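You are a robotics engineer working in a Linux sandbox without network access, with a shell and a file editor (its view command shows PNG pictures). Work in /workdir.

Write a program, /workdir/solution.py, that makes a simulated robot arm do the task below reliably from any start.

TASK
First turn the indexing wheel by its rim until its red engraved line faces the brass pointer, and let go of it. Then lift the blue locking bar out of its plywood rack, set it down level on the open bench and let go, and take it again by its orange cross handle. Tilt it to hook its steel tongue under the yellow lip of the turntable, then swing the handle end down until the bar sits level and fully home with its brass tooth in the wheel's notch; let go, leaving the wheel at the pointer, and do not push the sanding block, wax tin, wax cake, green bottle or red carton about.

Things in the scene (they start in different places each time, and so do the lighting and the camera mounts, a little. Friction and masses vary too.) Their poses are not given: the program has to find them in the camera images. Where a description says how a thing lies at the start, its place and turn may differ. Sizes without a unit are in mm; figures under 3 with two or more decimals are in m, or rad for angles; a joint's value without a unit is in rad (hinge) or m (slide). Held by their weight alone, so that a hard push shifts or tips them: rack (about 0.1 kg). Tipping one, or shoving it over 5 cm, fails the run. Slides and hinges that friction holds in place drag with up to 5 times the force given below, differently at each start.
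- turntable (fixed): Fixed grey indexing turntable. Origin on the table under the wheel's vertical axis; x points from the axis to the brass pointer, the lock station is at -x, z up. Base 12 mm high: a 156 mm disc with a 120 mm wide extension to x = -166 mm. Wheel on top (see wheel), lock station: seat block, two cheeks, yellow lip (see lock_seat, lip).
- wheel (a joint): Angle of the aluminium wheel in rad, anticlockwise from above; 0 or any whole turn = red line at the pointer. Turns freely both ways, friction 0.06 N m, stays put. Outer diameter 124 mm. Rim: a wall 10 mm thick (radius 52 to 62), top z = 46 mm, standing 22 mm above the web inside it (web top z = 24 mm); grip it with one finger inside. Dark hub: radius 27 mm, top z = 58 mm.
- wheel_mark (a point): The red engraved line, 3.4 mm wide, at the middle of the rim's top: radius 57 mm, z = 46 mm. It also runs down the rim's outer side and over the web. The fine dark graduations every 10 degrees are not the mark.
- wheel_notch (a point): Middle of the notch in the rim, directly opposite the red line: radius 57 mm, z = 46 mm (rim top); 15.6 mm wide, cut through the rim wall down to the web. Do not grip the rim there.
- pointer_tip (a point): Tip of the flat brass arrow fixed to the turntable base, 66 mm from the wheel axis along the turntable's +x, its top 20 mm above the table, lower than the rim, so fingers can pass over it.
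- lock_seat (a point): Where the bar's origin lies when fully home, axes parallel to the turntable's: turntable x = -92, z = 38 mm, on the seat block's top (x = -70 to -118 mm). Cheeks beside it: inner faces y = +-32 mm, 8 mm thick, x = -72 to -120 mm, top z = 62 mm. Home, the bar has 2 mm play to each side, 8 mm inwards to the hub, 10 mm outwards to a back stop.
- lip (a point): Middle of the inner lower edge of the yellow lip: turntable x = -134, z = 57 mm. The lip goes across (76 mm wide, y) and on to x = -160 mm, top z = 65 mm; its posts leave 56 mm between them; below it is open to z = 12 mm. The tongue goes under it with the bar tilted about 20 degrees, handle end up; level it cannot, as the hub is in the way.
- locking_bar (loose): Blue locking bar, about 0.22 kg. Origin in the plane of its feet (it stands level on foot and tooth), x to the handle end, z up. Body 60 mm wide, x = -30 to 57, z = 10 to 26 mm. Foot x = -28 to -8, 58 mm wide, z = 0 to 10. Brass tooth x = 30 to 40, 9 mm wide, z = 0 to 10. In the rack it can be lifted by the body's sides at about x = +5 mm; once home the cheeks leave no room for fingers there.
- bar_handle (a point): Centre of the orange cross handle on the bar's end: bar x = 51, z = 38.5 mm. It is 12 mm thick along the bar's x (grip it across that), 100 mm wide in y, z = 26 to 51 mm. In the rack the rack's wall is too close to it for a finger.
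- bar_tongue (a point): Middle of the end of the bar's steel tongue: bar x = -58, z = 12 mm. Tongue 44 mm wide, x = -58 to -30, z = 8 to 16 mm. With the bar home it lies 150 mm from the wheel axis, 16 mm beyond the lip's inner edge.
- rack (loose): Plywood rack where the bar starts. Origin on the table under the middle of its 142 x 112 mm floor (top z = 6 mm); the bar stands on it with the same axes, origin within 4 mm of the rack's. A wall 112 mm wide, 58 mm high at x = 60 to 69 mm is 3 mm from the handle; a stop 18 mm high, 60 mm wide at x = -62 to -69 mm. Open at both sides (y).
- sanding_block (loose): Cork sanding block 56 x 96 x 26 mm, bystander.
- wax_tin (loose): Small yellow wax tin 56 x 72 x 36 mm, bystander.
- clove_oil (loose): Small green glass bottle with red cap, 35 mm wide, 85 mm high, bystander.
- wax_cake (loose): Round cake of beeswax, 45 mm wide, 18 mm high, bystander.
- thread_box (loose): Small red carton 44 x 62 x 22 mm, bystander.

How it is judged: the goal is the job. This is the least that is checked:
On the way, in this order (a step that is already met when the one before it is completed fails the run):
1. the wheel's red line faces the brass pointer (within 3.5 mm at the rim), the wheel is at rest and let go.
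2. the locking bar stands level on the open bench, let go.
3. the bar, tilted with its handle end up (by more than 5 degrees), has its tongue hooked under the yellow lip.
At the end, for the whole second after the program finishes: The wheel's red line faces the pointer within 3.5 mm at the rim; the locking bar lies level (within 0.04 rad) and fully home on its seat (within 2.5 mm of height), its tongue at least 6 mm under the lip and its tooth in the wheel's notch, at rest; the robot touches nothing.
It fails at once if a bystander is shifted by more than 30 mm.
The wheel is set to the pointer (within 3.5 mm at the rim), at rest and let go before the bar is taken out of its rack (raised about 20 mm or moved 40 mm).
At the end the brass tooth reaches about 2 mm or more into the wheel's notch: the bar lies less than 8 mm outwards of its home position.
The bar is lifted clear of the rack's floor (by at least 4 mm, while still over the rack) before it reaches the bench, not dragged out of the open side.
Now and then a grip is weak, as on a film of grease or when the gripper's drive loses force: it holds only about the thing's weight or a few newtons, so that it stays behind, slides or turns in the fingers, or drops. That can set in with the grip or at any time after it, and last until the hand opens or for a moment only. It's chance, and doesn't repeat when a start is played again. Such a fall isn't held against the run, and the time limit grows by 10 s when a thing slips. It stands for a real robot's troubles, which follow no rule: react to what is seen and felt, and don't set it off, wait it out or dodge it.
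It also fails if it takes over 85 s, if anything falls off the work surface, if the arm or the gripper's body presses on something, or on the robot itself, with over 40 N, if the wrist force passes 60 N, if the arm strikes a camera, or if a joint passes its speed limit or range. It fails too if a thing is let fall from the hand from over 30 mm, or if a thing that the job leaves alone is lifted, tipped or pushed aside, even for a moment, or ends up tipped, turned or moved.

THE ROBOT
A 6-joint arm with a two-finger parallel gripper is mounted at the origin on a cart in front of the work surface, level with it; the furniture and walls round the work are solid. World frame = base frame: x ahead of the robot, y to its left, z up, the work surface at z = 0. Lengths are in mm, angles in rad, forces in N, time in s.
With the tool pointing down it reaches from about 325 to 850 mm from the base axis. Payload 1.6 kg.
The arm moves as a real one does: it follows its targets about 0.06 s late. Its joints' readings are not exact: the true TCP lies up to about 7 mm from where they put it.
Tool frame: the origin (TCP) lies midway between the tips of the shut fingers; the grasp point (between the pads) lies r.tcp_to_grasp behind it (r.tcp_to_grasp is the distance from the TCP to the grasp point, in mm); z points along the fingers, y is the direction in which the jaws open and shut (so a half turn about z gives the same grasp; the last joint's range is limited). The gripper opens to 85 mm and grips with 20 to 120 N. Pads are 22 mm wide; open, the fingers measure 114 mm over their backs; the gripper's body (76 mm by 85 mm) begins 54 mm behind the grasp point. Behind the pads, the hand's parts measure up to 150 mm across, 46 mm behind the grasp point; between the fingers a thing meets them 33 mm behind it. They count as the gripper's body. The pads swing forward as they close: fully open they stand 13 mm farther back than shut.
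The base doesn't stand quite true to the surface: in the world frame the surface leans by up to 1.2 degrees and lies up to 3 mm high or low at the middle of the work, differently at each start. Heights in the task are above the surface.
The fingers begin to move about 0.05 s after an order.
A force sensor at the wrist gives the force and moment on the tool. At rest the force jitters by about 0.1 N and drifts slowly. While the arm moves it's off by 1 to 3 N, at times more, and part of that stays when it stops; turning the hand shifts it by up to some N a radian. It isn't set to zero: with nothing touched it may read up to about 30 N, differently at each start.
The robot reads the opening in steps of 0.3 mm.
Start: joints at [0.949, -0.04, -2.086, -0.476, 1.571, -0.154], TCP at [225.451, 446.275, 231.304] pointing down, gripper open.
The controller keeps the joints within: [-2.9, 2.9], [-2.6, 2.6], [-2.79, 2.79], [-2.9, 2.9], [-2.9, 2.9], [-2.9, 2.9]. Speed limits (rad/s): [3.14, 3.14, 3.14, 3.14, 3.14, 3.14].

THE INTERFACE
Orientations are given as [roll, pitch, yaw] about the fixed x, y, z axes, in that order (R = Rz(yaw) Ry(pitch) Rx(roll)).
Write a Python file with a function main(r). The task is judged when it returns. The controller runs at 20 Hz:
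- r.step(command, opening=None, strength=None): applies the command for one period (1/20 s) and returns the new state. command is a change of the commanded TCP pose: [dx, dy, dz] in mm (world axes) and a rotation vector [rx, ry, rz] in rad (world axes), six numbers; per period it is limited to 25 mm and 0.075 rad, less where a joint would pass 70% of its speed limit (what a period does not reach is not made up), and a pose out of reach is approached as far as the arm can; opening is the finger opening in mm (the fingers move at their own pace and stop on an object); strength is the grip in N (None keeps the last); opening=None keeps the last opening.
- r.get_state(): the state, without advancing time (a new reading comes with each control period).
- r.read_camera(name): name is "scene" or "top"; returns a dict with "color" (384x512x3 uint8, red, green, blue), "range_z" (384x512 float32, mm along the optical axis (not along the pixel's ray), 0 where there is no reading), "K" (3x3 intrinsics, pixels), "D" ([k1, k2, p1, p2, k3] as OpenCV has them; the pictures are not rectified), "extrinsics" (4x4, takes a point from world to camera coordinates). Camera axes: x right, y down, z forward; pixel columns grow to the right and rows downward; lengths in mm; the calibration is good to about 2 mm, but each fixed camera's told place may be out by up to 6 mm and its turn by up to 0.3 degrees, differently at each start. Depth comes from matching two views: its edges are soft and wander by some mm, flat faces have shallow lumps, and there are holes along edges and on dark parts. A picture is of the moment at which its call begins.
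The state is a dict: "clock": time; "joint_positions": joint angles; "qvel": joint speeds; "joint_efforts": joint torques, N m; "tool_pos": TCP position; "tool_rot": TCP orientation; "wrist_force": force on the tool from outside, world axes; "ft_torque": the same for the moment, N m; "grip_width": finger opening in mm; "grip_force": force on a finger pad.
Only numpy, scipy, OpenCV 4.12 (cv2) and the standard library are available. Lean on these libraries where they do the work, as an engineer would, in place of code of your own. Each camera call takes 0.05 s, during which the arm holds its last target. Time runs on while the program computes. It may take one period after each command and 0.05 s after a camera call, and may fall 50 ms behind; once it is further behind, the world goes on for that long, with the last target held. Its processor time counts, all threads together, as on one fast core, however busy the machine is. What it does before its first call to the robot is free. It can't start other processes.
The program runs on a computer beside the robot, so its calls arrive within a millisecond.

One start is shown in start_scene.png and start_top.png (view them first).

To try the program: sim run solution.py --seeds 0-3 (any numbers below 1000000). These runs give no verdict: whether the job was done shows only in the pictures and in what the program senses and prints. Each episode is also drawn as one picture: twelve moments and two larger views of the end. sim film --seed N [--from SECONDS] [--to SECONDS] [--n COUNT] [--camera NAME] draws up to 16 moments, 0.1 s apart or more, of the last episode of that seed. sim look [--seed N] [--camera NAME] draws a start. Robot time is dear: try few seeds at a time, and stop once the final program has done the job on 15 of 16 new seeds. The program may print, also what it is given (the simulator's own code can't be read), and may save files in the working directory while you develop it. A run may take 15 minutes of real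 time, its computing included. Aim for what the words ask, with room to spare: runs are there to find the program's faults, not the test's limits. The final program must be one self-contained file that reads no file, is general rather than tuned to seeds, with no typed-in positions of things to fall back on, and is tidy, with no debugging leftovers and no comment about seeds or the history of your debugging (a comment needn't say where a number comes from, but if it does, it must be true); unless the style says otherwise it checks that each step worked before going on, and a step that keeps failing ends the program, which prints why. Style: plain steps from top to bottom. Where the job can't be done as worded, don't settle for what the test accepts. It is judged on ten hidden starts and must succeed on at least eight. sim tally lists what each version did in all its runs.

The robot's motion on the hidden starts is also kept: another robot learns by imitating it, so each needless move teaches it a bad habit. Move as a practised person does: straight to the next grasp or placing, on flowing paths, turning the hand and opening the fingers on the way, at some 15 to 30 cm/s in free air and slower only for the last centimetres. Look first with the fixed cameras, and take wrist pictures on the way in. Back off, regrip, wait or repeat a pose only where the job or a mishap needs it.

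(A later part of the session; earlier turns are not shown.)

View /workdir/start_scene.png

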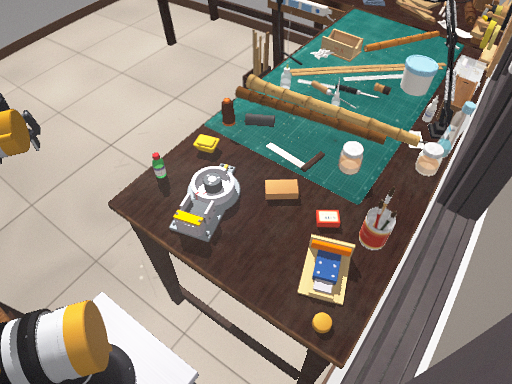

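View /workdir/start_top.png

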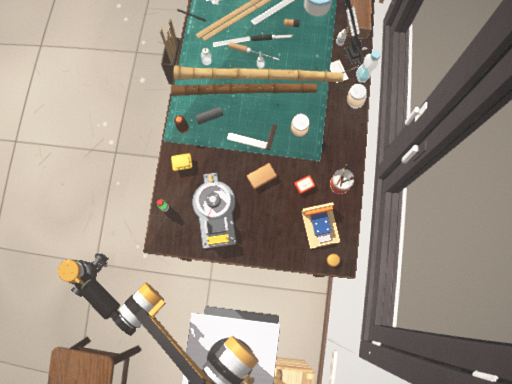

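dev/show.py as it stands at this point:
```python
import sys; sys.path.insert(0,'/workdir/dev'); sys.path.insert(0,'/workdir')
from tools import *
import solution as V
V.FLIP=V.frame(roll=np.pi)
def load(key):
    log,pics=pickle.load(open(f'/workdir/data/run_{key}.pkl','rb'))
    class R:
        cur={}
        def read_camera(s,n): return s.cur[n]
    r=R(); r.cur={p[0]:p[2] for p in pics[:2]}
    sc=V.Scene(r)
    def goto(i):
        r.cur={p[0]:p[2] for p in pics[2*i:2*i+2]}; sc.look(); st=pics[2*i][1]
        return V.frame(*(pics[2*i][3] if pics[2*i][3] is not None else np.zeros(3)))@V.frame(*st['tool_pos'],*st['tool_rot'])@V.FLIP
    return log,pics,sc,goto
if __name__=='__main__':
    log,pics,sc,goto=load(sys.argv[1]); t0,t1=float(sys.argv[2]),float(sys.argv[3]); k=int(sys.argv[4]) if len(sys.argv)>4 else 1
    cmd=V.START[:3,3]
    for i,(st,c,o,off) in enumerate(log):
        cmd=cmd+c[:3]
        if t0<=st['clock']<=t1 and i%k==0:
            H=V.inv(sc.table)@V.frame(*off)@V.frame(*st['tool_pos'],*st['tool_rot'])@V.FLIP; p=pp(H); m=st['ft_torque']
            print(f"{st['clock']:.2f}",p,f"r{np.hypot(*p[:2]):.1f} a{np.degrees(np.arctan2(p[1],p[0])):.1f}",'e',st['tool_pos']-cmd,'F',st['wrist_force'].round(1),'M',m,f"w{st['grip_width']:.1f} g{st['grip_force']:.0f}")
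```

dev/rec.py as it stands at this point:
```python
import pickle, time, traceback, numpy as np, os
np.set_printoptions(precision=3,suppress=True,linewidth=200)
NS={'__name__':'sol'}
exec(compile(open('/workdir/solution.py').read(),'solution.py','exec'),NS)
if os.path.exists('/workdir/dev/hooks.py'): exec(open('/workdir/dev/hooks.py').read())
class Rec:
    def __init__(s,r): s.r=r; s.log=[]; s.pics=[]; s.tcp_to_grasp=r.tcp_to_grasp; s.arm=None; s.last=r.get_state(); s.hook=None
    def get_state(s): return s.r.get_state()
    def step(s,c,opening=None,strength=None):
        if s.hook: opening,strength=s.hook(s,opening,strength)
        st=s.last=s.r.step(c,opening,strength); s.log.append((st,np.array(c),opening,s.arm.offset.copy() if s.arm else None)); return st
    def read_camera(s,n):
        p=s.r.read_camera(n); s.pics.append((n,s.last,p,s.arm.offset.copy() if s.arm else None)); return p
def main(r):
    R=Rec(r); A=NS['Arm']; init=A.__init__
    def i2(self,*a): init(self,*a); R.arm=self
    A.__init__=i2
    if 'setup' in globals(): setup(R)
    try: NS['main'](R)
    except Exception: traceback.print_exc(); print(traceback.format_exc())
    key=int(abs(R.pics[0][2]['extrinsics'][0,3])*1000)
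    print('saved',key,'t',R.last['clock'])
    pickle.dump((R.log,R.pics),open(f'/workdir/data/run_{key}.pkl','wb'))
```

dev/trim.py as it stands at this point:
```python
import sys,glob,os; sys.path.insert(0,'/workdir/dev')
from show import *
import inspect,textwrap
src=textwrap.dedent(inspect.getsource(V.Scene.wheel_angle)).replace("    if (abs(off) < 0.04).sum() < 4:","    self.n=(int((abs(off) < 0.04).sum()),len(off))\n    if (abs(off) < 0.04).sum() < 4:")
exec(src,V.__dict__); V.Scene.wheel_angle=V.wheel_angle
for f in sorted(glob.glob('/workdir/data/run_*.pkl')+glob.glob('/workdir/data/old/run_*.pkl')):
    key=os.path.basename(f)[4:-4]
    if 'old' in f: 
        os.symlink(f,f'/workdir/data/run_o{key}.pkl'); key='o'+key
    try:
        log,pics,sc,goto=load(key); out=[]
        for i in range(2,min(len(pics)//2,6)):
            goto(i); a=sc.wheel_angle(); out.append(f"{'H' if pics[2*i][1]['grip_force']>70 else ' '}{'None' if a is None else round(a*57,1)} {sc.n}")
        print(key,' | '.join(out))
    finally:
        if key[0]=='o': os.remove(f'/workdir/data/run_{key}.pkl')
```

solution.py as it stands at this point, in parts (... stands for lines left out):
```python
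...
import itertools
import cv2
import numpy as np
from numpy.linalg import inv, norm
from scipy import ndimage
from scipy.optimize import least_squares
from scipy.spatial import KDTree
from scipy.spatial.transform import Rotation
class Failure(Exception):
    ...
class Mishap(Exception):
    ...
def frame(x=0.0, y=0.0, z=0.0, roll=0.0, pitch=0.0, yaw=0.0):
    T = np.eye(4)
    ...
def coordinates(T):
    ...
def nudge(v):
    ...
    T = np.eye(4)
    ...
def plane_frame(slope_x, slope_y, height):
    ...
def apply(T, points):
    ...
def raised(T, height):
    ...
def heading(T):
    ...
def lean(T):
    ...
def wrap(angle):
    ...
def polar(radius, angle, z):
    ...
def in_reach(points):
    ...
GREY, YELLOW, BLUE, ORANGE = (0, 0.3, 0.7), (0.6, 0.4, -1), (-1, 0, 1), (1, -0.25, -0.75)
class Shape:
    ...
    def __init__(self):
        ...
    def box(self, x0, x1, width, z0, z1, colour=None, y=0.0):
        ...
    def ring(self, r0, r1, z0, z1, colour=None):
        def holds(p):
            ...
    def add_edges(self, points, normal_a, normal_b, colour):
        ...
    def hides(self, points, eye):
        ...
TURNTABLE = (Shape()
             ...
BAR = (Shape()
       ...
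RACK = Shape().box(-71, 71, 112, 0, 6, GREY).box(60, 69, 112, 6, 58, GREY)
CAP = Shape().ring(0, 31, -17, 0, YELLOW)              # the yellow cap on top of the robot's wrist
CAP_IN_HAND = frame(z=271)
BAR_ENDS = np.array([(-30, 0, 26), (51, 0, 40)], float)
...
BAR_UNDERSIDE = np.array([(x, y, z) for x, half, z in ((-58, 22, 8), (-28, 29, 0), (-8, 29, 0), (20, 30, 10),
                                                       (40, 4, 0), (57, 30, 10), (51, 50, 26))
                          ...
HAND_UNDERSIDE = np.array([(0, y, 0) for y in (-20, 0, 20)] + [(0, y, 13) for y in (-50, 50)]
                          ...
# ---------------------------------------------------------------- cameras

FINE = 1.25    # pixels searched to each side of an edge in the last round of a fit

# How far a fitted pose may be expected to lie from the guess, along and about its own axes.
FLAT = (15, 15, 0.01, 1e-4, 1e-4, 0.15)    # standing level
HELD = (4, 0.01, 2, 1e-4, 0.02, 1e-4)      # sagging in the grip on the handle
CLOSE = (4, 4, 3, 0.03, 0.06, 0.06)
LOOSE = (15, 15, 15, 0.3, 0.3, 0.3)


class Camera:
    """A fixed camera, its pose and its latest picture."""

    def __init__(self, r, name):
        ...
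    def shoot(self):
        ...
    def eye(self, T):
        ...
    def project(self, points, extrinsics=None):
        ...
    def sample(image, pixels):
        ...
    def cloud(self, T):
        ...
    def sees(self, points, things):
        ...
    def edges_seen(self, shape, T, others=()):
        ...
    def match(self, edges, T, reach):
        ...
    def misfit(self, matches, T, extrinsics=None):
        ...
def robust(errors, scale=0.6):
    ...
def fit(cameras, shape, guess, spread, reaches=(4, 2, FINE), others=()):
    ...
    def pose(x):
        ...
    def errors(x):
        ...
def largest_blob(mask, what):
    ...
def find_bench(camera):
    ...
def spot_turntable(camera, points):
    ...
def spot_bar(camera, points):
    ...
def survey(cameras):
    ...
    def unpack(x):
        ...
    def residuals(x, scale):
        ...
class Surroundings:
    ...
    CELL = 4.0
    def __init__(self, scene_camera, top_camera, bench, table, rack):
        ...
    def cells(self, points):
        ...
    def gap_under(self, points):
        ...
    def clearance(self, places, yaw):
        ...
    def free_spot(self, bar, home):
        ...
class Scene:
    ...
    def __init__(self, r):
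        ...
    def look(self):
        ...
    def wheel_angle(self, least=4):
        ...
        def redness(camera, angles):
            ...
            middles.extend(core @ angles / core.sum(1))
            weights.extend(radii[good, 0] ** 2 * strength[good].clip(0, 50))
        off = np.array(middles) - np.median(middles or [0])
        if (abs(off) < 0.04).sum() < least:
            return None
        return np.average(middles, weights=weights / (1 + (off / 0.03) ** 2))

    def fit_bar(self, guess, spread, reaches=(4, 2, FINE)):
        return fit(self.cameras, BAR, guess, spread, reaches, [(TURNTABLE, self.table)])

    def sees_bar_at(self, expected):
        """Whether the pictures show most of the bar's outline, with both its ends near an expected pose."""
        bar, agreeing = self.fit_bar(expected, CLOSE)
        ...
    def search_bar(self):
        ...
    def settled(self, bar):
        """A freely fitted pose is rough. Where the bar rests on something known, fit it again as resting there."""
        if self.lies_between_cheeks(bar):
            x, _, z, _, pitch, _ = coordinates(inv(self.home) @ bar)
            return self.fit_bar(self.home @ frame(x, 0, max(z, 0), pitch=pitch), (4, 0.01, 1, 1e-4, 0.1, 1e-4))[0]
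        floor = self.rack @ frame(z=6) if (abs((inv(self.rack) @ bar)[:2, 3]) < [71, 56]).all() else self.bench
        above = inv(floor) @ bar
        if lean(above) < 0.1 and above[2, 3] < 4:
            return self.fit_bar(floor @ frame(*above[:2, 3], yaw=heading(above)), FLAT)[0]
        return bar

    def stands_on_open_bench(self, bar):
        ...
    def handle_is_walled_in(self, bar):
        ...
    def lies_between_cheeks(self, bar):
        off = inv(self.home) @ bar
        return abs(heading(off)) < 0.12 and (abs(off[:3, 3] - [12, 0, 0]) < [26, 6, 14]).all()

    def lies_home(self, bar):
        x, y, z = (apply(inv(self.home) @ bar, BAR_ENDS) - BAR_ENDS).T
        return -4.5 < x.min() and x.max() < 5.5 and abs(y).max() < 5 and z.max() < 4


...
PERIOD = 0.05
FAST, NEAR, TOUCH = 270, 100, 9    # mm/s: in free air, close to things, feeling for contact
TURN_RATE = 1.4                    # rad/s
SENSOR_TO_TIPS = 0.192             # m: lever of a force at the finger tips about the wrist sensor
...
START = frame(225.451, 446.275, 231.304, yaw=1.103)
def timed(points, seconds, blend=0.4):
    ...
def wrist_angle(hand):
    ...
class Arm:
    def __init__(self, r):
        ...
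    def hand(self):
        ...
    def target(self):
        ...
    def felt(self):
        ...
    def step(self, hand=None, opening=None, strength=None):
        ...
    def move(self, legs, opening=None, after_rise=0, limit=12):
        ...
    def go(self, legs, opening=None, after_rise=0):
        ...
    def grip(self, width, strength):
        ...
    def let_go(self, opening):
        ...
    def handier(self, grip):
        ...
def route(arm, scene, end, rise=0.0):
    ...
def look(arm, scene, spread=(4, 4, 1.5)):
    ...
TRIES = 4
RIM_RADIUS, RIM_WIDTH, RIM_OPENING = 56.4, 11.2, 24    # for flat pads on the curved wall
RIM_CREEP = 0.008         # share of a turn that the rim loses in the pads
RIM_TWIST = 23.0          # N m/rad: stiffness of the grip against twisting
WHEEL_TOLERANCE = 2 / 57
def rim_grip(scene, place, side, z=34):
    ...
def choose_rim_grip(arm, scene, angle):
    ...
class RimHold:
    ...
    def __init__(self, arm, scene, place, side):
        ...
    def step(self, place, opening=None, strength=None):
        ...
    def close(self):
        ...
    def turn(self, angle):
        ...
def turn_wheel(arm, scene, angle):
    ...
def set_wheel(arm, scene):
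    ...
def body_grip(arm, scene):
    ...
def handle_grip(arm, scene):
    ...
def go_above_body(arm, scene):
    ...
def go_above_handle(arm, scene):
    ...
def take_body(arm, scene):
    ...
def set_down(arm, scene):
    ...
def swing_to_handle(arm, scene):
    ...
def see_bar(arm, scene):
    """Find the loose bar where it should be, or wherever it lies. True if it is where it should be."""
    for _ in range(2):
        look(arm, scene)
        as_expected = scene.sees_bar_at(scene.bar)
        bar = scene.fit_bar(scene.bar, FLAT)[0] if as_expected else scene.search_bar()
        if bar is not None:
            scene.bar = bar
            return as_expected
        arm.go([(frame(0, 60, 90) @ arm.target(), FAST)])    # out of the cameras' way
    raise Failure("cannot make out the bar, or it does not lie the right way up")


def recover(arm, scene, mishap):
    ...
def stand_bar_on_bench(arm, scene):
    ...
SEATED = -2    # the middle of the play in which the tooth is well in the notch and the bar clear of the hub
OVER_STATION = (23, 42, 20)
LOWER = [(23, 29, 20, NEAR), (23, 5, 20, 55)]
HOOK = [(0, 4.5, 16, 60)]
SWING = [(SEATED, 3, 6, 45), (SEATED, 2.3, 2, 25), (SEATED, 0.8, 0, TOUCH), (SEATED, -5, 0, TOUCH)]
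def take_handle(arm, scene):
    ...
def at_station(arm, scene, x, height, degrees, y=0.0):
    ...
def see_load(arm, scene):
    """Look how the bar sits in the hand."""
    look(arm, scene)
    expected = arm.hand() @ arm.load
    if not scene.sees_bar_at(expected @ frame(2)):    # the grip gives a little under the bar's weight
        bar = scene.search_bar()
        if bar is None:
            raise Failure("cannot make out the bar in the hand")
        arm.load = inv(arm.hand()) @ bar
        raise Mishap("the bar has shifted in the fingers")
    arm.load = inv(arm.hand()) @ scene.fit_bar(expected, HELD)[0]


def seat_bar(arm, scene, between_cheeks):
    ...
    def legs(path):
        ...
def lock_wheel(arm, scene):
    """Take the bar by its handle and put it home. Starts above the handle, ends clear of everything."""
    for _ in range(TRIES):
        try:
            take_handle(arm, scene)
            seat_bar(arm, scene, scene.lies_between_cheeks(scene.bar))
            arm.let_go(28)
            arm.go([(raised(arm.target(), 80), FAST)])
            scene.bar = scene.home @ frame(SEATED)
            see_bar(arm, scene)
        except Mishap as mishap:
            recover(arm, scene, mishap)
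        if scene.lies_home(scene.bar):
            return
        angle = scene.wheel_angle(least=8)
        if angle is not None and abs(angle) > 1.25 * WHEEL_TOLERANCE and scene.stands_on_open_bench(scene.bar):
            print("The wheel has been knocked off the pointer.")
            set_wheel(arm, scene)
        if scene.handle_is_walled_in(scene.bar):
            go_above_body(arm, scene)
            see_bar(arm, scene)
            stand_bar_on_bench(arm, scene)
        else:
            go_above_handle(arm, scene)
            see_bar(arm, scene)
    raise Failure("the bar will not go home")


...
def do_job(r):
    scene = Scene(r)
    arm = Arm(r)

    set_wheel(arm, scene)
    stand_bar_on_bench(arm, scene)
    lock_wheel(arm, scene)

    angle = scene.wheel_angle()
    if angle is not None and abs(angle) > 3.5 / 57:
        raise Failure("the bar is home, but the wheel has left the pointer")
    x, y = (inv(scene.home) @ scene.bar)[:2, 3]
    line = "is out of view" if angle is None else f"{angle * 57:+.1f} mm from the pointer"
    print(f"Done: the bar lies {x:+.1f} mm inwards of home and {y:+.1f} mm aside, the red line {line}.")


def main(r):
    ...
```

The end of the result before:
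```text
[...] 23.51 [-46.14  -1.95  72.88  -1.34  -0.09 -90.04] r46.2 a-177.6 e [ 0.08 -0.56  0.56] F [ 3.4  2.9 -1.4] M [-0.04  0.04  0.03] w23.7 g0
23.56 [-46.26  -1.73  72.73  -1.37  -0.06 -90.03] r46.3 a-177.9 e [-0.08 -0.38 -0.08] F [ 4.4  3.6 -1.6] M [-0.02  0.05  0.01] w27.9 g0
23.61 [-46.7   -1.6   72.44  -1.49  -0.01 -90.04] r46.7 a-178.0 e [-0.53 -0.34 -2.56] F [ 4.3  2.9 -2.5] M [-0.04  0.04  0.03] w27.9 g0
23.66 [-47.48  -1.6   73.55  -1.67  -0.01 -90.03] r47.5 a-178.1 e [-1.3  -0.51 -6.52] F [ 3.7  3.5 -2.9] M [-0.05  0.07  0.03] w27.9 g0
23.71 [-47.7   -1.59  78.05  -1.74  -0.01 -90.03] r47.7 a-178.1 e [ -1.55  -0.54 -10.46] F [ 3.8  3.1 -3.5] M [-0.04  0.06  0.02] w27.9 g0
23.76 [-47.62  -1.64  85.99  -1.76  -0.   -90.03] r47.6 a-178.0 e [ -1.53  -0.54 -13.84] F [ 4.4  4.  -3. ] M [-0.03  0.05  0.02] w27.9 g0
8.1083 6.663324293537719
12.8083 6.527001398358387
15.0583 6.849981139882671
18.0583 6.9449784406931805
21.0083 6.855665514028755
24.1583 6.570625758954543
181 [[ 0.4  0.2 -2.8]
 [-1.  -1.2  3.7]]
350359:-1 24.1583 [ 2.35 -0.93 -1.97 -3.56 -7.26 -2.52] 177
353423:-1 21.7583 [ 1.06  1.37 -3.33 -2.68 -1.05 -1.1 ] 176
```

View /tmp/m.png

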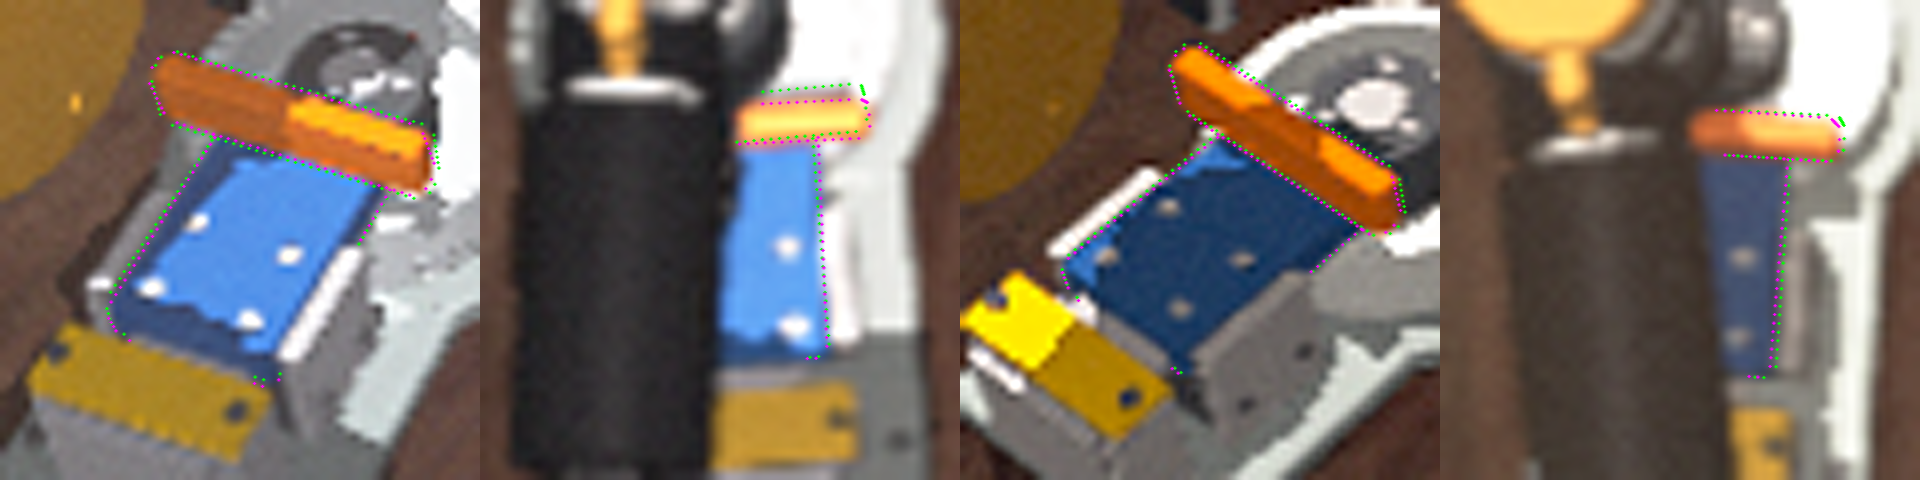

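```bash
cd /workdir && cat > dev/ends.py <<'E'
import sys,glob,os; sys.path.insert(0,'/workdir/dev')
from show import *
for f in sorted(glob.glob('/workdir/data/run_*.pkl')+glob.glob('/workdir/data/old/run_*.pkl')):
    key=os.path.basename(f)[4:-4]
    if 'old' in f: 
        os.symlink(f,f'/workdir/data/run_o{key}.pkl'); key='o'+key
    try:
        log,pics,sc,goto=load(key); goto(len(pics)//2-1); e=sc.home@V.frame(-2)
        out=[]
        for sp in ((4, 0.01, 1, 1e-4, 0.1, 1e-4),(4, 2, 1, 1e-4, 0.1, 0.03),(4, 2, 3, 1e-4, 0.1, 0.03)):
            b=sc.fit_bar(e,sp)[0]; d=V.apply(V.inv(sc.home)@b,V.BAR_ENDS)-V.BAR_ENDS
            out.append(f"x {d[0,0]:+.1f} {d[1,0]:+.1f} y {d[0,1]:+.1f} {d[1,1]:+.1f} z {d[0,2]:+.1f} {d[1,2]:+.1f} p {V.coordinates(V.inv(sc.home)@b)[4]:+.3f}")
        # hand height at the release
        i=max(k for k,l in enumerate(log) if l[0]['grip_force']>50); st,c,o,off=log[i]
        H=V.inv(sc.home)@V.frame(*off)@V.frame(*st['tool_pos'],*st['tool_rot'])@V.FLIP
        print(key.rjust(8),' | '.join(out),f"| hand z {H[2,3]-33:+.1f}")
    finally:
        if key[0]=='o': os.remove(f'/workdir/data/run_{key}.pkl')
E
python3 dev/ends.py
```

```text
 o336363 x +0.3 +0.0 y +0.0 +0.0 z -0.8 +1.0 p -0.023 | x +0.7 +0.5 y +0.9 +0.6 z -0.9 +0.4 p -0.016 | x +1.1 +0.7 y +1.3 +0.9 z -2.3 -0.2 p -0.025 | hand z -0.5
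 o340484 x +4.8 +4.6 y +0.0 +0.0 z -0.8 -0.0 p -0.010 | x +4.8 +4.7 y +0.3 +0.0 z -0.8 -0.2 p -0.008 | x +5.3 +5.1 y +0.8 +0.5 z -2.5 -1.3 p -0.014 | hand z -0.5
 o341548 x +2.3 +2.1 y +0.0 +0.0 z -0.1 +1.1 p -0.014 | x +2.9 +2.9 y +2.1 +1.7 z -0.3 -0.4 p +0.001 | x +3.3 +3.2 y +2.5 +2.0 z -1.4 -1.1 p -0.004 | hand z +1.5
 o344607 x -2.5 -2.9 y +0.0 +0.0 z -0.6 +1.7 p -0.028 | x -2.0 -2.0 y +1.6 +2.6 z -0.4 -0.4 p +0.001 | x -1.7 -1.8 y +2.0 +2.9 z -1.8 -1.2 p -0.008 | hand z +2.1
 o346928 x +2.5 +2.6 y +0.0 +0.0 z -0.2 -0.5 p +0.003 | x +2.6 +2.7 y +0.2 +0.3 z -0.2 -0.7 p +0.007 | x +2.9 +2.9 y +0.8 +0.9 z -1.3 -1.4 p +0.002 | hand z -0.2
 o347552 x -0.7 -1.1 y +0.0 +0.0 z -0.2 +2.0 p -0.027 | x +0.1 +0.0 y +2.3 +2.6 z -0.3 -0.2 p -0.001 | x +0.2 +0.2 y +2.5 +2.8 z -0.9 -0.5 p -0.005 | hand z +0.4
 o354351 x +4.2 +4.2 y +0.0 +0.0 z -0.2 +0.2 p -0.006 | x +4.2 +4.2 y +0.1 +0.9 z -0.2 -0.0 p -0.002 | x +4.4 +4.3 y +0.1 +1.0 z -0.8 -0.3 p -0.007 | hand z +0.1
 o354978 x +4.8 +4.5 y +0.0 +0.0 z -0.4 +1.2 p -0.019 | x +5.1 +5.0 y +1.4 +1.2 z -0.6 -0.1 p -0.007 | x +5.5 +5.3 y +1.9 +1.7 z -1.9 -1.0 p -0.012 | hand z -1.4
 o355096 x +0.9 +0.6 y +0.0 +0.0 z -0.4 +1.2 p -0.019 | x +1.4 +1.4 y +1.7 +1.2 z -0.5 -0.2 p -0.004 | x +1.8 +1.7 y +2.1 +1.7 z -1.6 -0.9 p -0.008 | hand z -0.6
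 o355547 x +1.3 +1.2 y +0.0 +0.0 z -0.5 +0.1 p -0.008 | x +1.6 +1.6 y +0.5 +0.9 z -0.6 -0.5 p -0.001 | x +2.2 +1.9 y +1.0 +1.2 z -2.5 -1.3 p -0.015 | hand z -0.2
 o361347 x +1.9 +1.9 y +0.0 +0.0 z -0.2 -0.6 p +0.004 | x +2.0 +2.2 y +0.7 +0.6 z -0.2 -1.2 p +0.012 | x +2.5 +2.5 y +1.4 +1.2 z -2.0 -2.2 p +0.004 | hand z -1.1
 o364604 x +1.8 +1.7 y +0.0 +0.0 z -0.3 -0.0 p -0.004 | x +2.1 +2.2 y +0.4 +0.9 z -0.2 -0.8 p +0.006 | x +2.5 +2.4 y +0.7 +1.1 z -1.7 -1.4 p -0.004 | hand z +1.4
  347605 x +0.1 +0.2 y +0.0 +0.0 z -0.1 -0.5 p +0.005 | x +0.2 +0.3 y +0.6 +0.5 z -0.2 -1.0 p +0.009 | x +0.5 +0.6 y +1.0 +0.9 z -1.5 -1.8 p +0.004 | hand z +0.7
  350359 x -1.7 -3.2 y -0.0 -0.0 z -3.2 +4.0 p -0.089 | x -1.7 -3.4 y -0.3 -1.3 z -3.1 +4.5 p -0.094 | x -1.5 -3.3 y -0.2 -1.2 z -3.6 +4.2 p -0.098 | hand z +2.7
  352806 x -0.4 -0.5 y +0.0 +0.0 z -0.8 -0.1 p -0.009 | x -0.3 -0.4 y +0.6 -0.0 z -0.8 -0.1 p -0.008 | x +0.2 -0.1 y +1.2 +0.5 z -2.4 -1.2 p -0.016 | hand z -2.5
  353423 x -0.7 -0.8 y +0.0 +0.0 z -0.5 -0.1 p -0.005 | x -0.5 -0.4 y +0.5 +0.6 z -0.5 -0.8 p +0.003 | x +0.0 -0.1 y +1.1 +1.1 z -2.2 -1.6 p -0.008 | hand z -1.2
  360574 x -6.6 -6.8 y +0.0 +0.0 z -0.4 +0.6 p -0.013 | x -5.4 -5.9 y +1.4 +1.7 z -0.6 +1.7 p -0.028 | x -7.2 -7.6 y +3.2 +3.3 z +4.3 +6.2 p -0.024 | hand z -37.4
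  361502 x -0.9 -1.0 y +0.0 +0.0 z -0.5 +0.3 p -0.010 | x -0.8 -0.9 y +0.2 +0.4 z -0.5 +0.0 p -0.006 | x -0.5 -0.7 y +0.7 +0.9 z -1.3 -0.7 p -0.008 | hand z -0.5
  362353 x +1.2 +0.7 y +0.0 +0.0 z -0.8 +1.9 p -0.034 | x +1.7 +1.6 y +0.2 +2.6 z -0.6 -0.1 p -0.006 | x +2.0 +1.8 y +0.5 +2.8 z -1.6 -0.7 p -0.012 | hand z +2.2
  363611 x -1.1 -1.5 y +0.0 +0.0 z -0.8 +1.6 p -0.030 | x -0.9 -1.2 y +0.7 +1.4 z -0.8 +0.7 p -0.019 | x -0.7 -1.0 y +1.2 +1.8 z -1.6 +0.1 p -0.021 | hand z -1.0
```

```bash
cd /workdir && python3 - <<'E'
s=open('solution.py').read()
def rep(a,b):
    global s
    assert s.count(a)==1,a
    s=s.replace(a,b)
rep('''CLOSE = (4, 4, 3, 0.03, 0.06, 0.06)
''','''SLOTTED = (4, 2, 1, 1e-4, 0.1, 0.03)       # between the cheeks
CLOSE = (4, 4, 3, 0.03, 0.06, 0.06)
''')
rep('''        """A freely fitted pose is rough. Where the bar rests on something known, fit it again as resting there."""
        if self.lies_between_cheeks(bar):
            x, _, z, _, pitch, _ = coordinates(inv(self.home) @ bar)
            return self.fit_bar(self.home @ frame(x, 0, max(z, 0), pitch=pitch), (4, 0.01, 1, 1e-4, 0.1, 1e-4))[0]
''','''        """Refine a rough pose of the loose bar, with the help of what it rests on where that is known."""
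        def centred(T):
            x, _, z, _, pitch, _ = coordinates(inv(self.home) @ T)
            return self.home @ frame(x, 0, max(z, 0), pitch=pitch)

        if self.lies_between_cheeks(bar):
            return centred(self.fit_bar(centred(bar), SLOTTED)[0])
''')
rep('''yaw=heading(above)), FLAT)[0]
        return bar
''','''yaw=heading(above)), FLAT)[0]
        return self.fit_bar(bar, CLOSE)[0]
''')
rep('''        x, y, z = (apply(inv(self.home) @ bar, BAR_ENDS) - BAR_ENDS).T
        return -4.5 < x.min() and x.max() < 5.5 and abs(y).max() < 5 and z.max() < 4
''','''        off = inv(self.home) @ bar
        return self.lies_between_cheeks(bar) and -4.5 < off[0, 3] < 5.5 and off[2, 3] < 2.5 and lean(off) < 0.04
''')
rep("bar = scene.fit_bar(scene.bar, FLAT)[0] if as_expected","bar = scene.settled(scene.bar) if as_expected")
rep('''    def fit_bar(self, guess''','''    def wheel_has_strayed(self):
        angle = self.wheel_angle(least=8)
        return angle is not None and abs(angle) > 2.8 / 57

    def fit_bar(self, guess''')
rep('''        angle = scene.wheel_angle(least=8)
        if angle is not None and abs(angle) > 1.25 * WHEEL_TOLERANCE and scene.stands_on_open_bench(scene.bar):
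            print("The wheel has been knocked off the pointer.")
            set_wheel(arm, scene)
''','''        if scene.stands_on_open_bench(scene.bar) and scene.wheel_has_strayed():
            set_wheel(arm, scene)
''')
rep('''    """Look how the bar sits in the hand."""''','''    """Look how the bar sits in the hand, and that the notch is still ready for it."""''')
rep('''    arm.load = inv(arm.hand()) @ scene.fit_bar(expected, HELD)[0]
''','''    arm.load = inv(arm.hand()) @ scene.fit_bar(expected, HELD)[0]
    if scene.wheel_has_strayed():
        raise Mishap("the wheel has left the pointer")
''')
rep('''    x, y = (inv(scene.home) @ scene.bar)[:2, 3]
''','''    x, _, _, _, pitch, _ = coordinates(inv(scene.home) @ scene.bar)
''')
rep('''inwards of home and {y:+.1f} mm aside, the red line {line}.")''','''inwards of home, tilted {pitch:+.3f} rad, the red line {line}.")''')
open('solution.py','w').write(s)
E
awk 'length>120' solution.py; sim run dev/rec.py --seeds 14 2>&1 | grep -v sees
```

```text
seed 14: ran (31.54 s, 0.29 s of it while the program computed)
  peaks (forces smoothed over 0.04 s; joint_speed as a share of its limit): {'wrist_N': 14.11, 'joint_speed': 0.59}
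  printed:
    6.08 turned 116 left None [-0.628  4.595  4.067]
    The red line is -0.2 mm from the pointer.
    12.83 see_bar True rel home [ -21.862 -152.095  -38.       0.      -0.      -0.   ]
    Mishap: the wheel has left the pointer.
    17.53 see_bar True rel home [ -21.538 -151.166  -38.       0.      -0.      -0.002]
    21.13 turned 7 left 0.31 [-0.948  3.35   5.433]
    The red line is +0.1 mm from the pointer.
    24.48 see_bar True rel home [ -21.43  -151.127  -38.       0.      -0.      -0.002]
    29.28 seat False [-1.682  0.044 -1.722 -0.    -0.001 -0.003]
    30.08 see_bar True rel home [-0.953 -0.     0.     0.     0.006 -0.   ]
    Done: the bar lies -1.0 mm inwards of home, tilted +0.006 rad, the red line +0.2 mm from the pointer.
    saved 350359 t 30.0833
seed 14 drawn, picture: /workdir/pics/film_62_14.png
1 run
```

```bash
cd /workdir && rm dev/extra.py && sed -e 's/range(2,min(len(pics)\/\/2,6))/range(3,len(pics)\/\/2)/' -e 's/< 4:/< least:/g' -e 's/sc.wheel_angle()/sc.wheel_angle(8)/' -e 's/ {sc.n}"/"/' dev/trim.py > dev/trim2.py && python3 dev/trim2.py
```

```text
o336363  -1.7 |  -2.1 |  -1.8 |  -1.3
o340484  -0.5 |  -0.6 |  -0.5 |  -0.5 |  -0.5 |  1.1
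o341548  -0.3 |  -0.1 |  -0.2 |  -0.3
o344607  -1.1 |  -1.2 |  -1.1 |  -1.2 |  -1.1 |  -1.0
o346928  0.4 |  None |  0.5 |  0.5
o347552  -0.4 |  -0.2 |  -0.4 |  -0.4
o354351  -0.3 |  -0.6 |  None |  None |  None |  None |  0.7 |  None |  0.1 |  None |  0.4
o354978  -0.6 |  -0.3 |  -0.2 |  -0.1
o355096  1.5 |  1.3 |  1.5 |  1.6
o355547  -2.3 |  -1.8 | H0.8 |  0.7 |  0.9 |  0.8 |  None
o361347  -0.2 |  0.7 |  -0.1 |  -0.1
o364604  -0.8 |  -0.8 |  -0.8 |  -0.4
347605  -0.4 |  -0.2 |  -0.4 |  -0.4 |  -0.6 |  -0.6
350359  6.6 |  6.6 |  6.8 |  6.5 |  6.8 | H0.3 |  0.1 |  0.1 |  0.2 |  None
352806  -0.2 |  -0.6 |  -0.2 |  -0.5 |  -0.2 |  -0.2 |  -0.2 |  -0.2 |  -0.2
353423  -0.3 |  -0.9 |  -0.3 |  None |  -0.3 |  -0.3
360574  -0.1 |  -0.0 |  -0.0 |  -0.1 |  -0.0 |  -0.0 |  -0.0 |  -0.0 |  -0.0
361502  -0.2 |  None |  -0.1 |  -0.2 |  -0.2
362353 HNone |  -1.8 |  -1.7 |  -1.7 |  -1.7 |  -1.3 |  -1.7
363611  1.0 |  0.5 |  1.0 |  0.5 |  1.0 |  1.0
```

```bash
cd /workdir && sim run solution.py --seeds 100-103 2>&1; sim tally
```

```text
seed 100: ran (20.7 s, 0.3 s of it while the program computed)
  peaks (forces smoothed over 0.04 s; joint_speed as a share of its limit): {'wrist_N': 18.94, 'joint_speed': 0.46}
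  printed:
    The red line is +0.9 mm from the pointer.
    Done: the bar lies -1.1 mm inwards of home, tilted -0.018 rad, the red line -0.7 mm from the pointer.
seed 101: ran (19.61 s, 0.31 s of it while the program computed)
  peaks (forces smoothed over 0.04 s; joint_speed as a share of its limit): {'wrist_N': 23.99, 'joint_speed': 0.58}
  printed:
    The red line is -0.9 mm from the pointer.
    Done: the bar lies +0.3 mm inwards of home, tilted -0.024 rad, the red line -0.2 mm from the pointer.
seed 102: ran (20.39 s, 0.29 s of it while the program computed)
  peaks (forces smoothed over 0.04 s; joint_speed as a share of its limit): {'wrist_N': 19.46, 'joint_speed': 0.46}
  printed:
    The red line is +1.0 mm from the pointer.
    Done: the bar lies -1.6 mm inwards of home, tilted -0.006 rad, the red line +1.0 mm from the pointer.
seed 103: ran (20.44 s, 0.29 s of it while the program computed)
  peaks (forces smoothed over 0.04 s; joint_speed as a share of its limit): {'wrist_N': 22.64, 'joint_speed': 0.58}
  printed:
    The red line is -0.7 mm from the pointer.
    Done: the bar lies -0.0 mm inwards of home, tilted +0.002 rad, the red line -0.1 mm from the pointer.
seed 100 drawn, picture: /workdir/pics/film_66_100.png
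seed 101 drawn, picture: /workdir/pics/film_66_101.png
seed 102 drawn, picture: /workdir/pics/film_66_102.png
seed 103 drawn, picture: /workdir/pics/film_66_103.png
4 run
version 1, dev/cap.py: 12 runs, on seeds 0-11; peak wrist force 0 N, highest fall 0 mm, largest shift of a thing to be left alone 0 mm
version 2, dev/explore.py: 1 runs, on seeds 0; peak wrist force 38 N, highest fall 0 mm, largest shift of a thing to be left alone 0 mm
version 3, dev/rec.py: 49 runs, on seeds 0-19; peak wrist force 42 N, highest fall 37 mm, largest shift of a thing to be left alone 59 mm
version 4, solution.py as it stands: 4 runs, on seeds 100-103; peak wrist force 24 N, highest fall 0 mm, largest shift of a thing to be left alone 0 mm
```

View /workdir/pics/film_66_101.png

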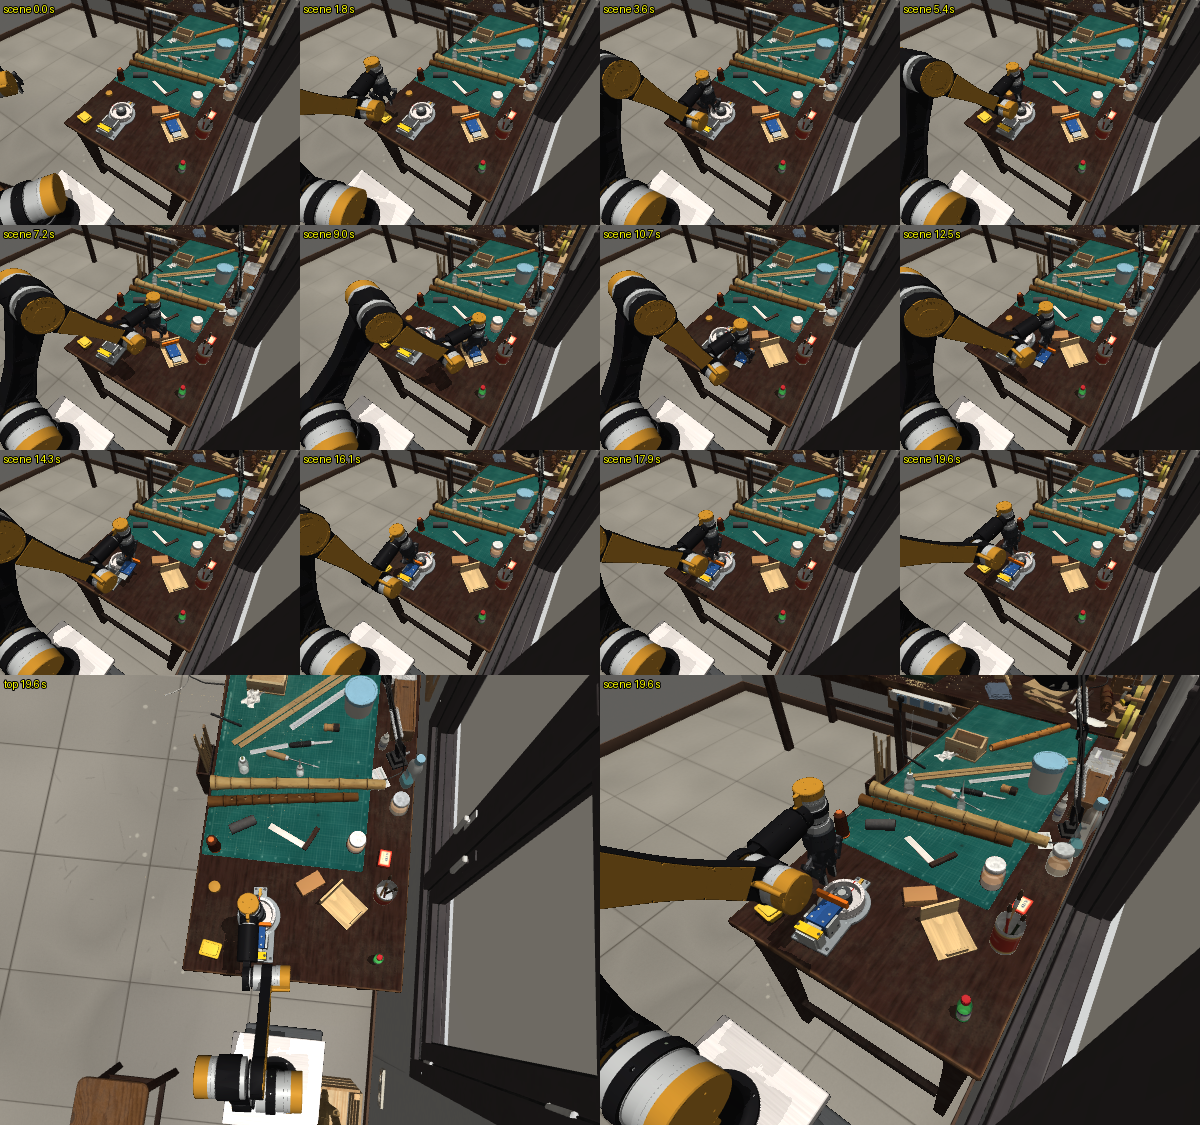

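```bash
cd /workdir && sim run solution.py --seeds 104-109 2>&1 | grep -v drawn; sim tally | tail -1
```

```text
seed 104: ran (19.22 s, 0.27 s of it while the program computed)
  peaks (forces smoothed over 0.04 s; joint_speed as a share of its limit): {'wrist_N': 16.6, 'joint_speed': 0.58}
  printed:
    The red line is -0.1 mm from the pointer.
    Done: the bar lies -1.0 mm inwards of home, tilted -0.016 rad, the red line -0.1 mm from the pointer.
seed 105: ran (19.06 s, 0.26 s of it while the program computed)
  peaks (forces smoothed over 0.04 s; joint_speed as a share of its limit): {'wrist_N': 23.35, 'joint_speed': 0.58}
  printed:
    The red line is -0.0 mm from the pointer.
    Done: the bar lies +0.2 mm inwards of home, tilted -0.007 rad, the red line +0.4 mm from the pointer.
seed 106: ran (20.12 s, 0.27 s of it while the program computed)
  peaks (forces smoothed over 0.04 s; joint_speed as a share of its limit): {'wrist_N': 18.93, 'joint_speed': 0.44}
  printed:
    The red line is +0.5 mm from the pointer.
    Done: the bar lies -0.7 mm inwards of home, tilted +0.009 rad, the red line +0.6 mm from the pointer.
seed 107: ran (19.64 s, 0.24 s of it while the program computed)
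  peaks (forces smoothed over 0.04 s; joint_speed as a share of its limit): {'wrist_N': 24.81, 'joint_speed': 0.49}
  printed:
    The red line is -0.8 mm from the pointer.
    Done: the bar lies +0.3 mm inwards of home, tilted -0.029 rad, the red line -1.2 mm from the pointer.
seed 108: ran (19.49 s, 0.29 s of it while the program computed)
  peaks (forces smoothed over 0.04 s; joint_speed as a share of its limit): {'wrist_N': 14.48, 'joint_speed': 0.45}
  printed:
    The red line is +0.1 mm from the pointer.
    Done: the bar lies -0.6 mm inwards of home, tilted -0.036 rad, the red line +0.1 mm from the pointer.
seed 109: ran (19.98 s, 0.23 s of it while the program computed)
  peaks (forces smoothed over 0.04 s; joint_speed as a share of its limit): {'wrist_N': 19.31, 'joint_speed': 0.44}
  printed:
    The red line is +1.0 mm from the pointer.
    Done: the bar lies -0.8 mm inwards of home, tilted -0.012 rad, the red line +1.0 mm from the pointer.
6 run
version 4, solution.py as it stands: 10 runs, on seeds 100-109; peak wrist force 25 N, highest fall 0 mm, largest shift of a thing to be left alone 0 mm
```

```bash
cd /workdir && cat > dev/extra.py <<'E'
def extra(R):
    S=NS; inv=np.linalg.inv; frame=S['frame']
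    f=S['lock_wheel']
    def g(arm,sc):
        f(arm,sc); bar=sc.bar.copy(); x0=(inv(sc.home)@bar)[0,3]
        for _ in range(8): arm.step(opening=0,strength=40)
        def pose(x,y,z): return arm.handier(sc.home@frame(x+x0,y,z,yaw=np.pi/2))
        out=[]
        for name,x,y,z in (('body',-16,0,26),('handle',51,0,51),('body',-16,0,26),('cheek',-4,41,24)):
            arm.go([(S['raised'](arm.target(),0.1),100),(pose(x,y,70),120),(pose(x,y,z+6),60)])
            for _ in range(5): arm.step()
            F0=np.mean([(arm.step(),arm.state['wrist_force'][2])[1] for _ in range(4)]); rows=[]
            for k in range(70):
                arm.step(pose(x,y,z+6-0.2*k)); F=arm.state['wrist_force'][2]-F0; h=(inv(sc.home)@arm.hand())[2,3]-z; rows.append((round(h,2),round(F,1)))
                if F>7: break
            print(name,[(float(a),float(b)) for a,b in rows if b>0.7][-9:])
            arm.move([(pose(x,y,70),100)])
        S['look'](arm,sc); print('after',S['coordinates'](inv(sc.home)@sc.settled(bar)))
    S['lock_wheel']=g
E
sim run dev/rec.py --seeds 108 2>&1 | grep -v drawn; sim run dev/rec.py --seeds 106 2>&1 | grep -v drawn
```

```text
seed 108: ran (38.38 s, 0.28 s of it while the program computed)
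  peaks (forces smoothed over 0.04 s; joint_speed as a share of its limit): {'wrist_N': 14.0, 'joint_speed': 0.45}
  printed:
    5.83 turned 84 left None [ 0.337 -4.054  1.594]
    The red line is -0.1 mm from the pointer.
        sees 159 [ 0.3 -2.4  1.   0.1 -3.   2.2]
    12.48 see_bar True rel home [  74.301 -226.587  -38.       0.      -0.      -0.008]
        sees 218 [ 0.6  3.2 -1.5  0.4  3.5 -0.6]
    17.33 seat False [-1.649  0.701  1.124  0.002 -0.003  0.001]
        sees 162 [ 0.3  3.4 -1.1  0.1  2.4  0.4]
    18.13 see_bar True rel home [-1.193  0.     0.126 -0.    -0.028  0.   ]
    body [(0.03, 0.9), (-0.04, 3.0), (-0.08, 4.5), (-0.12, 7.0), (-0.17, 9.5)]
    handle [(-2.76, 0.8), (-2.82, 2.5), (-2.87, 3.3), (-2.92, 4.8), (-2.96, 6.1), (-2.99, 7.0)]
    body [(0.03, 1.1), (-0.02, 2.7), (-0.06, 4.4), (-0.1, 6.1), (-0.14, 8.2)]
    cheek [(0.85, 1.9), (0.72, 2.3), (0.59, 3.3), (0.46, 4.1), (0.34, 4.7), (0.21, 5.6), (0.1, 5.9), (-0.0, 6.8), (-0.11, 7.1)]
    after [-1.172  0.     0.043 -0.    -0.04   0.   ]
    Done: the bar lies -1.2 mm inwards of home, tilted -0.028 rad, the red line -0.1 mm from the pointer.
    saved 349680 t 36.9833
1 run
seed 106: ran (39.29 s, 0.29 s of it while the program computed)
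  peaks (forces smoothed over 0.04 s; joint_speed as a share of its limit): {'wrist_N': 19.26, 'joint_speed': 0.44}
  printed:
    6.89 turned 156 left None [ 1.01  -3.755  4.595]
    The red line is +0.4 mm from the pointer.
        sees 168 [-0.5 -1.6  2.  -0.8 -1.6  3.6]
    13.34 see_bar True rel home [ -36.412 -149.827  -38.      -0.      -0.       0.004]
        sees 152 [ 1.3  1.3 -0.7  1.   1.9  0.8]
    18.09 seat False [-1.556 -0.08  -0.608 -0.    -0.001 -0.   ]
        sees 177 [ 2.3  2.1 -2.3  2.3  1.8 -2.3]
    18.89 see_bar True rel home [-0.694  0.     0.    -0.     0.009  0.   ]
    body [(-0.11, 2.1), (-0.15, 3.6), (-0.19, 5.2), (-0.22, 6.8), (-0.24, 7.9)]
    handle [(-2.77, 0.9), (-2.84, 2.3), (-2.89, 3.0), (-2.93, 4.0), (-2.97, 5.2), (-3.02, 6.5), (-3.04, 7.5)]
    body [(-0.11, 1.9), (-0.14, 3.1), (-0.18, 4.7), (-0.21, 6.4), (-0.24, 7.3)]
    cheek [(-0.59, 0.8), (-0.63, 4.8), (-0.67, 8.4)]
    after [-0.13  -0.     0.    -0.     0.003  0.   ]
    Done: the bar lies -0.7 mm inwards of home, tilted +0.009 rad, the red line +0.3 mm from the pointer.
    saved 357823 t 37.8917
1 run
```

```bash
cd /workdir && sed -i 's/and lean(off) < 0.04$/and lean(off) < 0.06/' solution.py && cat > dev/extra.py <<'E'
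def extra(R):
    S=NS; inv=np.linalg.inv; frame=S['frame']
    def probe(arm,sc,name,x,y,z,top=2.0):
        def pose(z): return arm.handier(sc.home@frame(x,y,z))
        arm.go([(pose(66),150),(pose(z+top),70)],0)
        for _ in range(4): arm.step()
        F0=np.mean([(arm.step(),arm.state['wrist_force'][2])[1] for _ in range(5)]); rows=[]
        for k in range(90):
            arm.step(pose(z+top-0.07*k)); F=arm.state['wrist_force'][2]-F0; H=inv(sc.home)@arm.hand(); rows.append((float(round(H[2,3]-z,2)),float(round(F,1))))
            if F>5: break
        print(name,x,H[:2,3].round(1),rows[-24:])
        arm.move([(pose(66),150)])
    f=S['lock_wheel']
    def g(arm,sc):
        f(arm,sc); arm.go([(S['raised'](arm.target(),1),50)],0)
        for _ in range(8): arm.step(opening=0,strength=40)
        probe(arm,sc,'rear',-19,0,26); probe(arm,sc,'mid',3,0,26); probe(arm,sc,'front',25,0,26,1.0)
        probe(arm,sc,'cheek',-24,-43,24); probe(arm,sc,'cheek',20,-43,24)
        probe(arm,sc,'rear',-19,0,26)
    S['lock_wheel']=g
E
grep -n "lean(off)" solution.py; sim run dev/rec.py --seeds 106 2>&1 | grep -v -e drawn -e sees
```

```text
543:        return self.lies_between_cheeks(bar) and -4.5 < off[0, 3] < 5.5 and off[2, 3] < 2.5 and lean(off) < 0.06
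seed 106: ran (47.82 s, 0.32 s of it while the program computed)
  peaks (forces smoothed over 0.04 s; joint_speed as a share of its limit): {'wrist_N': 19.3, 'joint_speed': 0.45}
  printed:
    6.92 turned 156 left None [ 0.964 -3.798  4.65 ]
    The red line is +0.4 mm from the pointer.
    13.37 see_bar True rel home [ -36.344 -149.816  -38.      -0.      -0.       0.003]
    18.07 seat False [-1.696 -0.072 -0.291 -0.    -0.    -0.   ]
    18.87 see_bar True rel home [-0.906 -0.     0.    -0.     0.012 -0.   ]
    rear -19 [-18.7   0.1] [(1.23, 0.2), (1.16, 0.3), (1.09, 0.1), (1.02, 0.2), (0.95, 0.0), (0.88, 0.1), (0.81, 0.1), (0.74, -0.1), (0.67, 0.0), (0.6, 0.2), (0.53, 0.0), (0.46, 0.2), (0.39, -0.1), (0.32, -0.1), (0.25, -0.1), (0.18, -0.1), (0.13, 0.5), (0.1, 1.5), (0.08, 2.0), (0.06, 2.4), (0.04, 3.0), (0.03, 3.8), (0.01, 4.1), (-0.01, 5.1)]
    mid 3 [3.3 0.1] [(0.32, 0.3), (0.25, 0.0), (0.18, 0.0), (0.11, -0.1), (0.04, 0.1), (-0.03, -0.2), (-0.1, -0.0), (-0.17, -0.1), (-0.24, 0.3), (-0.31, 0.1), (-0.38, 0.1), (-0.45, 0.1), (-0.52, 0.2), (-0.59, 0.2), (-0.66, -0.2), (-0.72, 0.3), (-0.75, 0.9), (-0.78, 1.9), (-0.79, 1.9), (-0.81, 2.3), (-0.83, 3.3), (-0.85, 3.7), (-0.87, 4.4), (-0.89, 5.0)]
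    front 25 [25.3  0. ] [(-0.6, -0.1), (-0.68, -0.2), (-0.75, -0.1), (-0.82, -0.0), (-0.89, 0.1), (-0.96, -0.1), (-1.03, -0.0), (-1.1, -0.2), (-1.17, -0.0), (-1.24, -0.1), (-1.31, -0.3), (-1.38, -0.4), (-1.45, -0.1), (-1.52, -0.2), (-1.59, -0.0), (-1.62, 0.5), (-1.65, 1.2), (-1.66, 1.8), (-1.68, 2.2), (-1.7, 2.9), (-1.72, 3.5), (-1.74, 3.9), (-1.76, 4.6), (-1.78, 5.5)]
    cheek -24 [-23.9 -43. ] [(1.02, 0.0), (0.95, -0.0), (0.88, -0.2), (0.81, -0.1), (0.74, -0.0), (0.67, 0.1), (0.6, 0.1), (0.53, -0.0), (0.46, -0.1), (0.39, -0.2), (0.32, 0.1), (0.25, 0.1), (0.18, 0.3), (0.11, 0.1), (0.04, 0.1), (-0.03, 0.1), (-0.1, 0.3), (-0.17, 0.4), (-0.24, 0.3), (-0.28, 1.1), (-0.31, 2.1), (-0.33, 3.3), (-0.35, 4.5), (-0.37, 5.9)]
    cheek 20 [ 20.2 -43. ] [(0.67, -0.2), (0.6, 0.1), (0.53, 0.0), (0.46, -0.1), (0.39, -0.0), (0.32, 0.3), (0.26, 0.0), (0.18, 0.0), (0.11, -0.0), (0.04, 0.0), (-0.03, 0.2), (-0.1, 0.1), (-0.17, 0.1), (-0.24, 0.0), (-0.31, -0.0), (-0.38, 0.1), (-0.45, 0.3), (-0.48, 1.0), (-0.5, 1.6), (-0.52, 2.5), (-0.55, 3.4), (-0.57, 4.1), (-0.6, 5.0), (-0.63, 6.0)]
    rear -19 [-18.7   0.1] [(1.17, -0.1), (1.09, -0.2), (1.02, -0.3), (0.95, -0.1), (0.88, -0.1), (0.81, -0.3), (0.74, -0.3), (0.67, -0.4), (0.6, -0.4), (0.53, -0.3), (0.46, -0.2), (0.39, -0.3), (0.32, -0.3), (0.25, -0.4), (0.19, -0.3), (0.14, 0.2), (0.1, 1.0), (0.08, 1.6), (0.07, 2.3), (0.05, 2.8), (0.03, 3.5), (0.01, 3.8), (-0.01, 4.6), (-0.03, 5.3)]
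    Done: the bar lies -0.9 mm inwards of home, tilted +0.012 rad, the red line +0.5 mm from the pointer.
    saved 357823 t 46.5167
1 run
```

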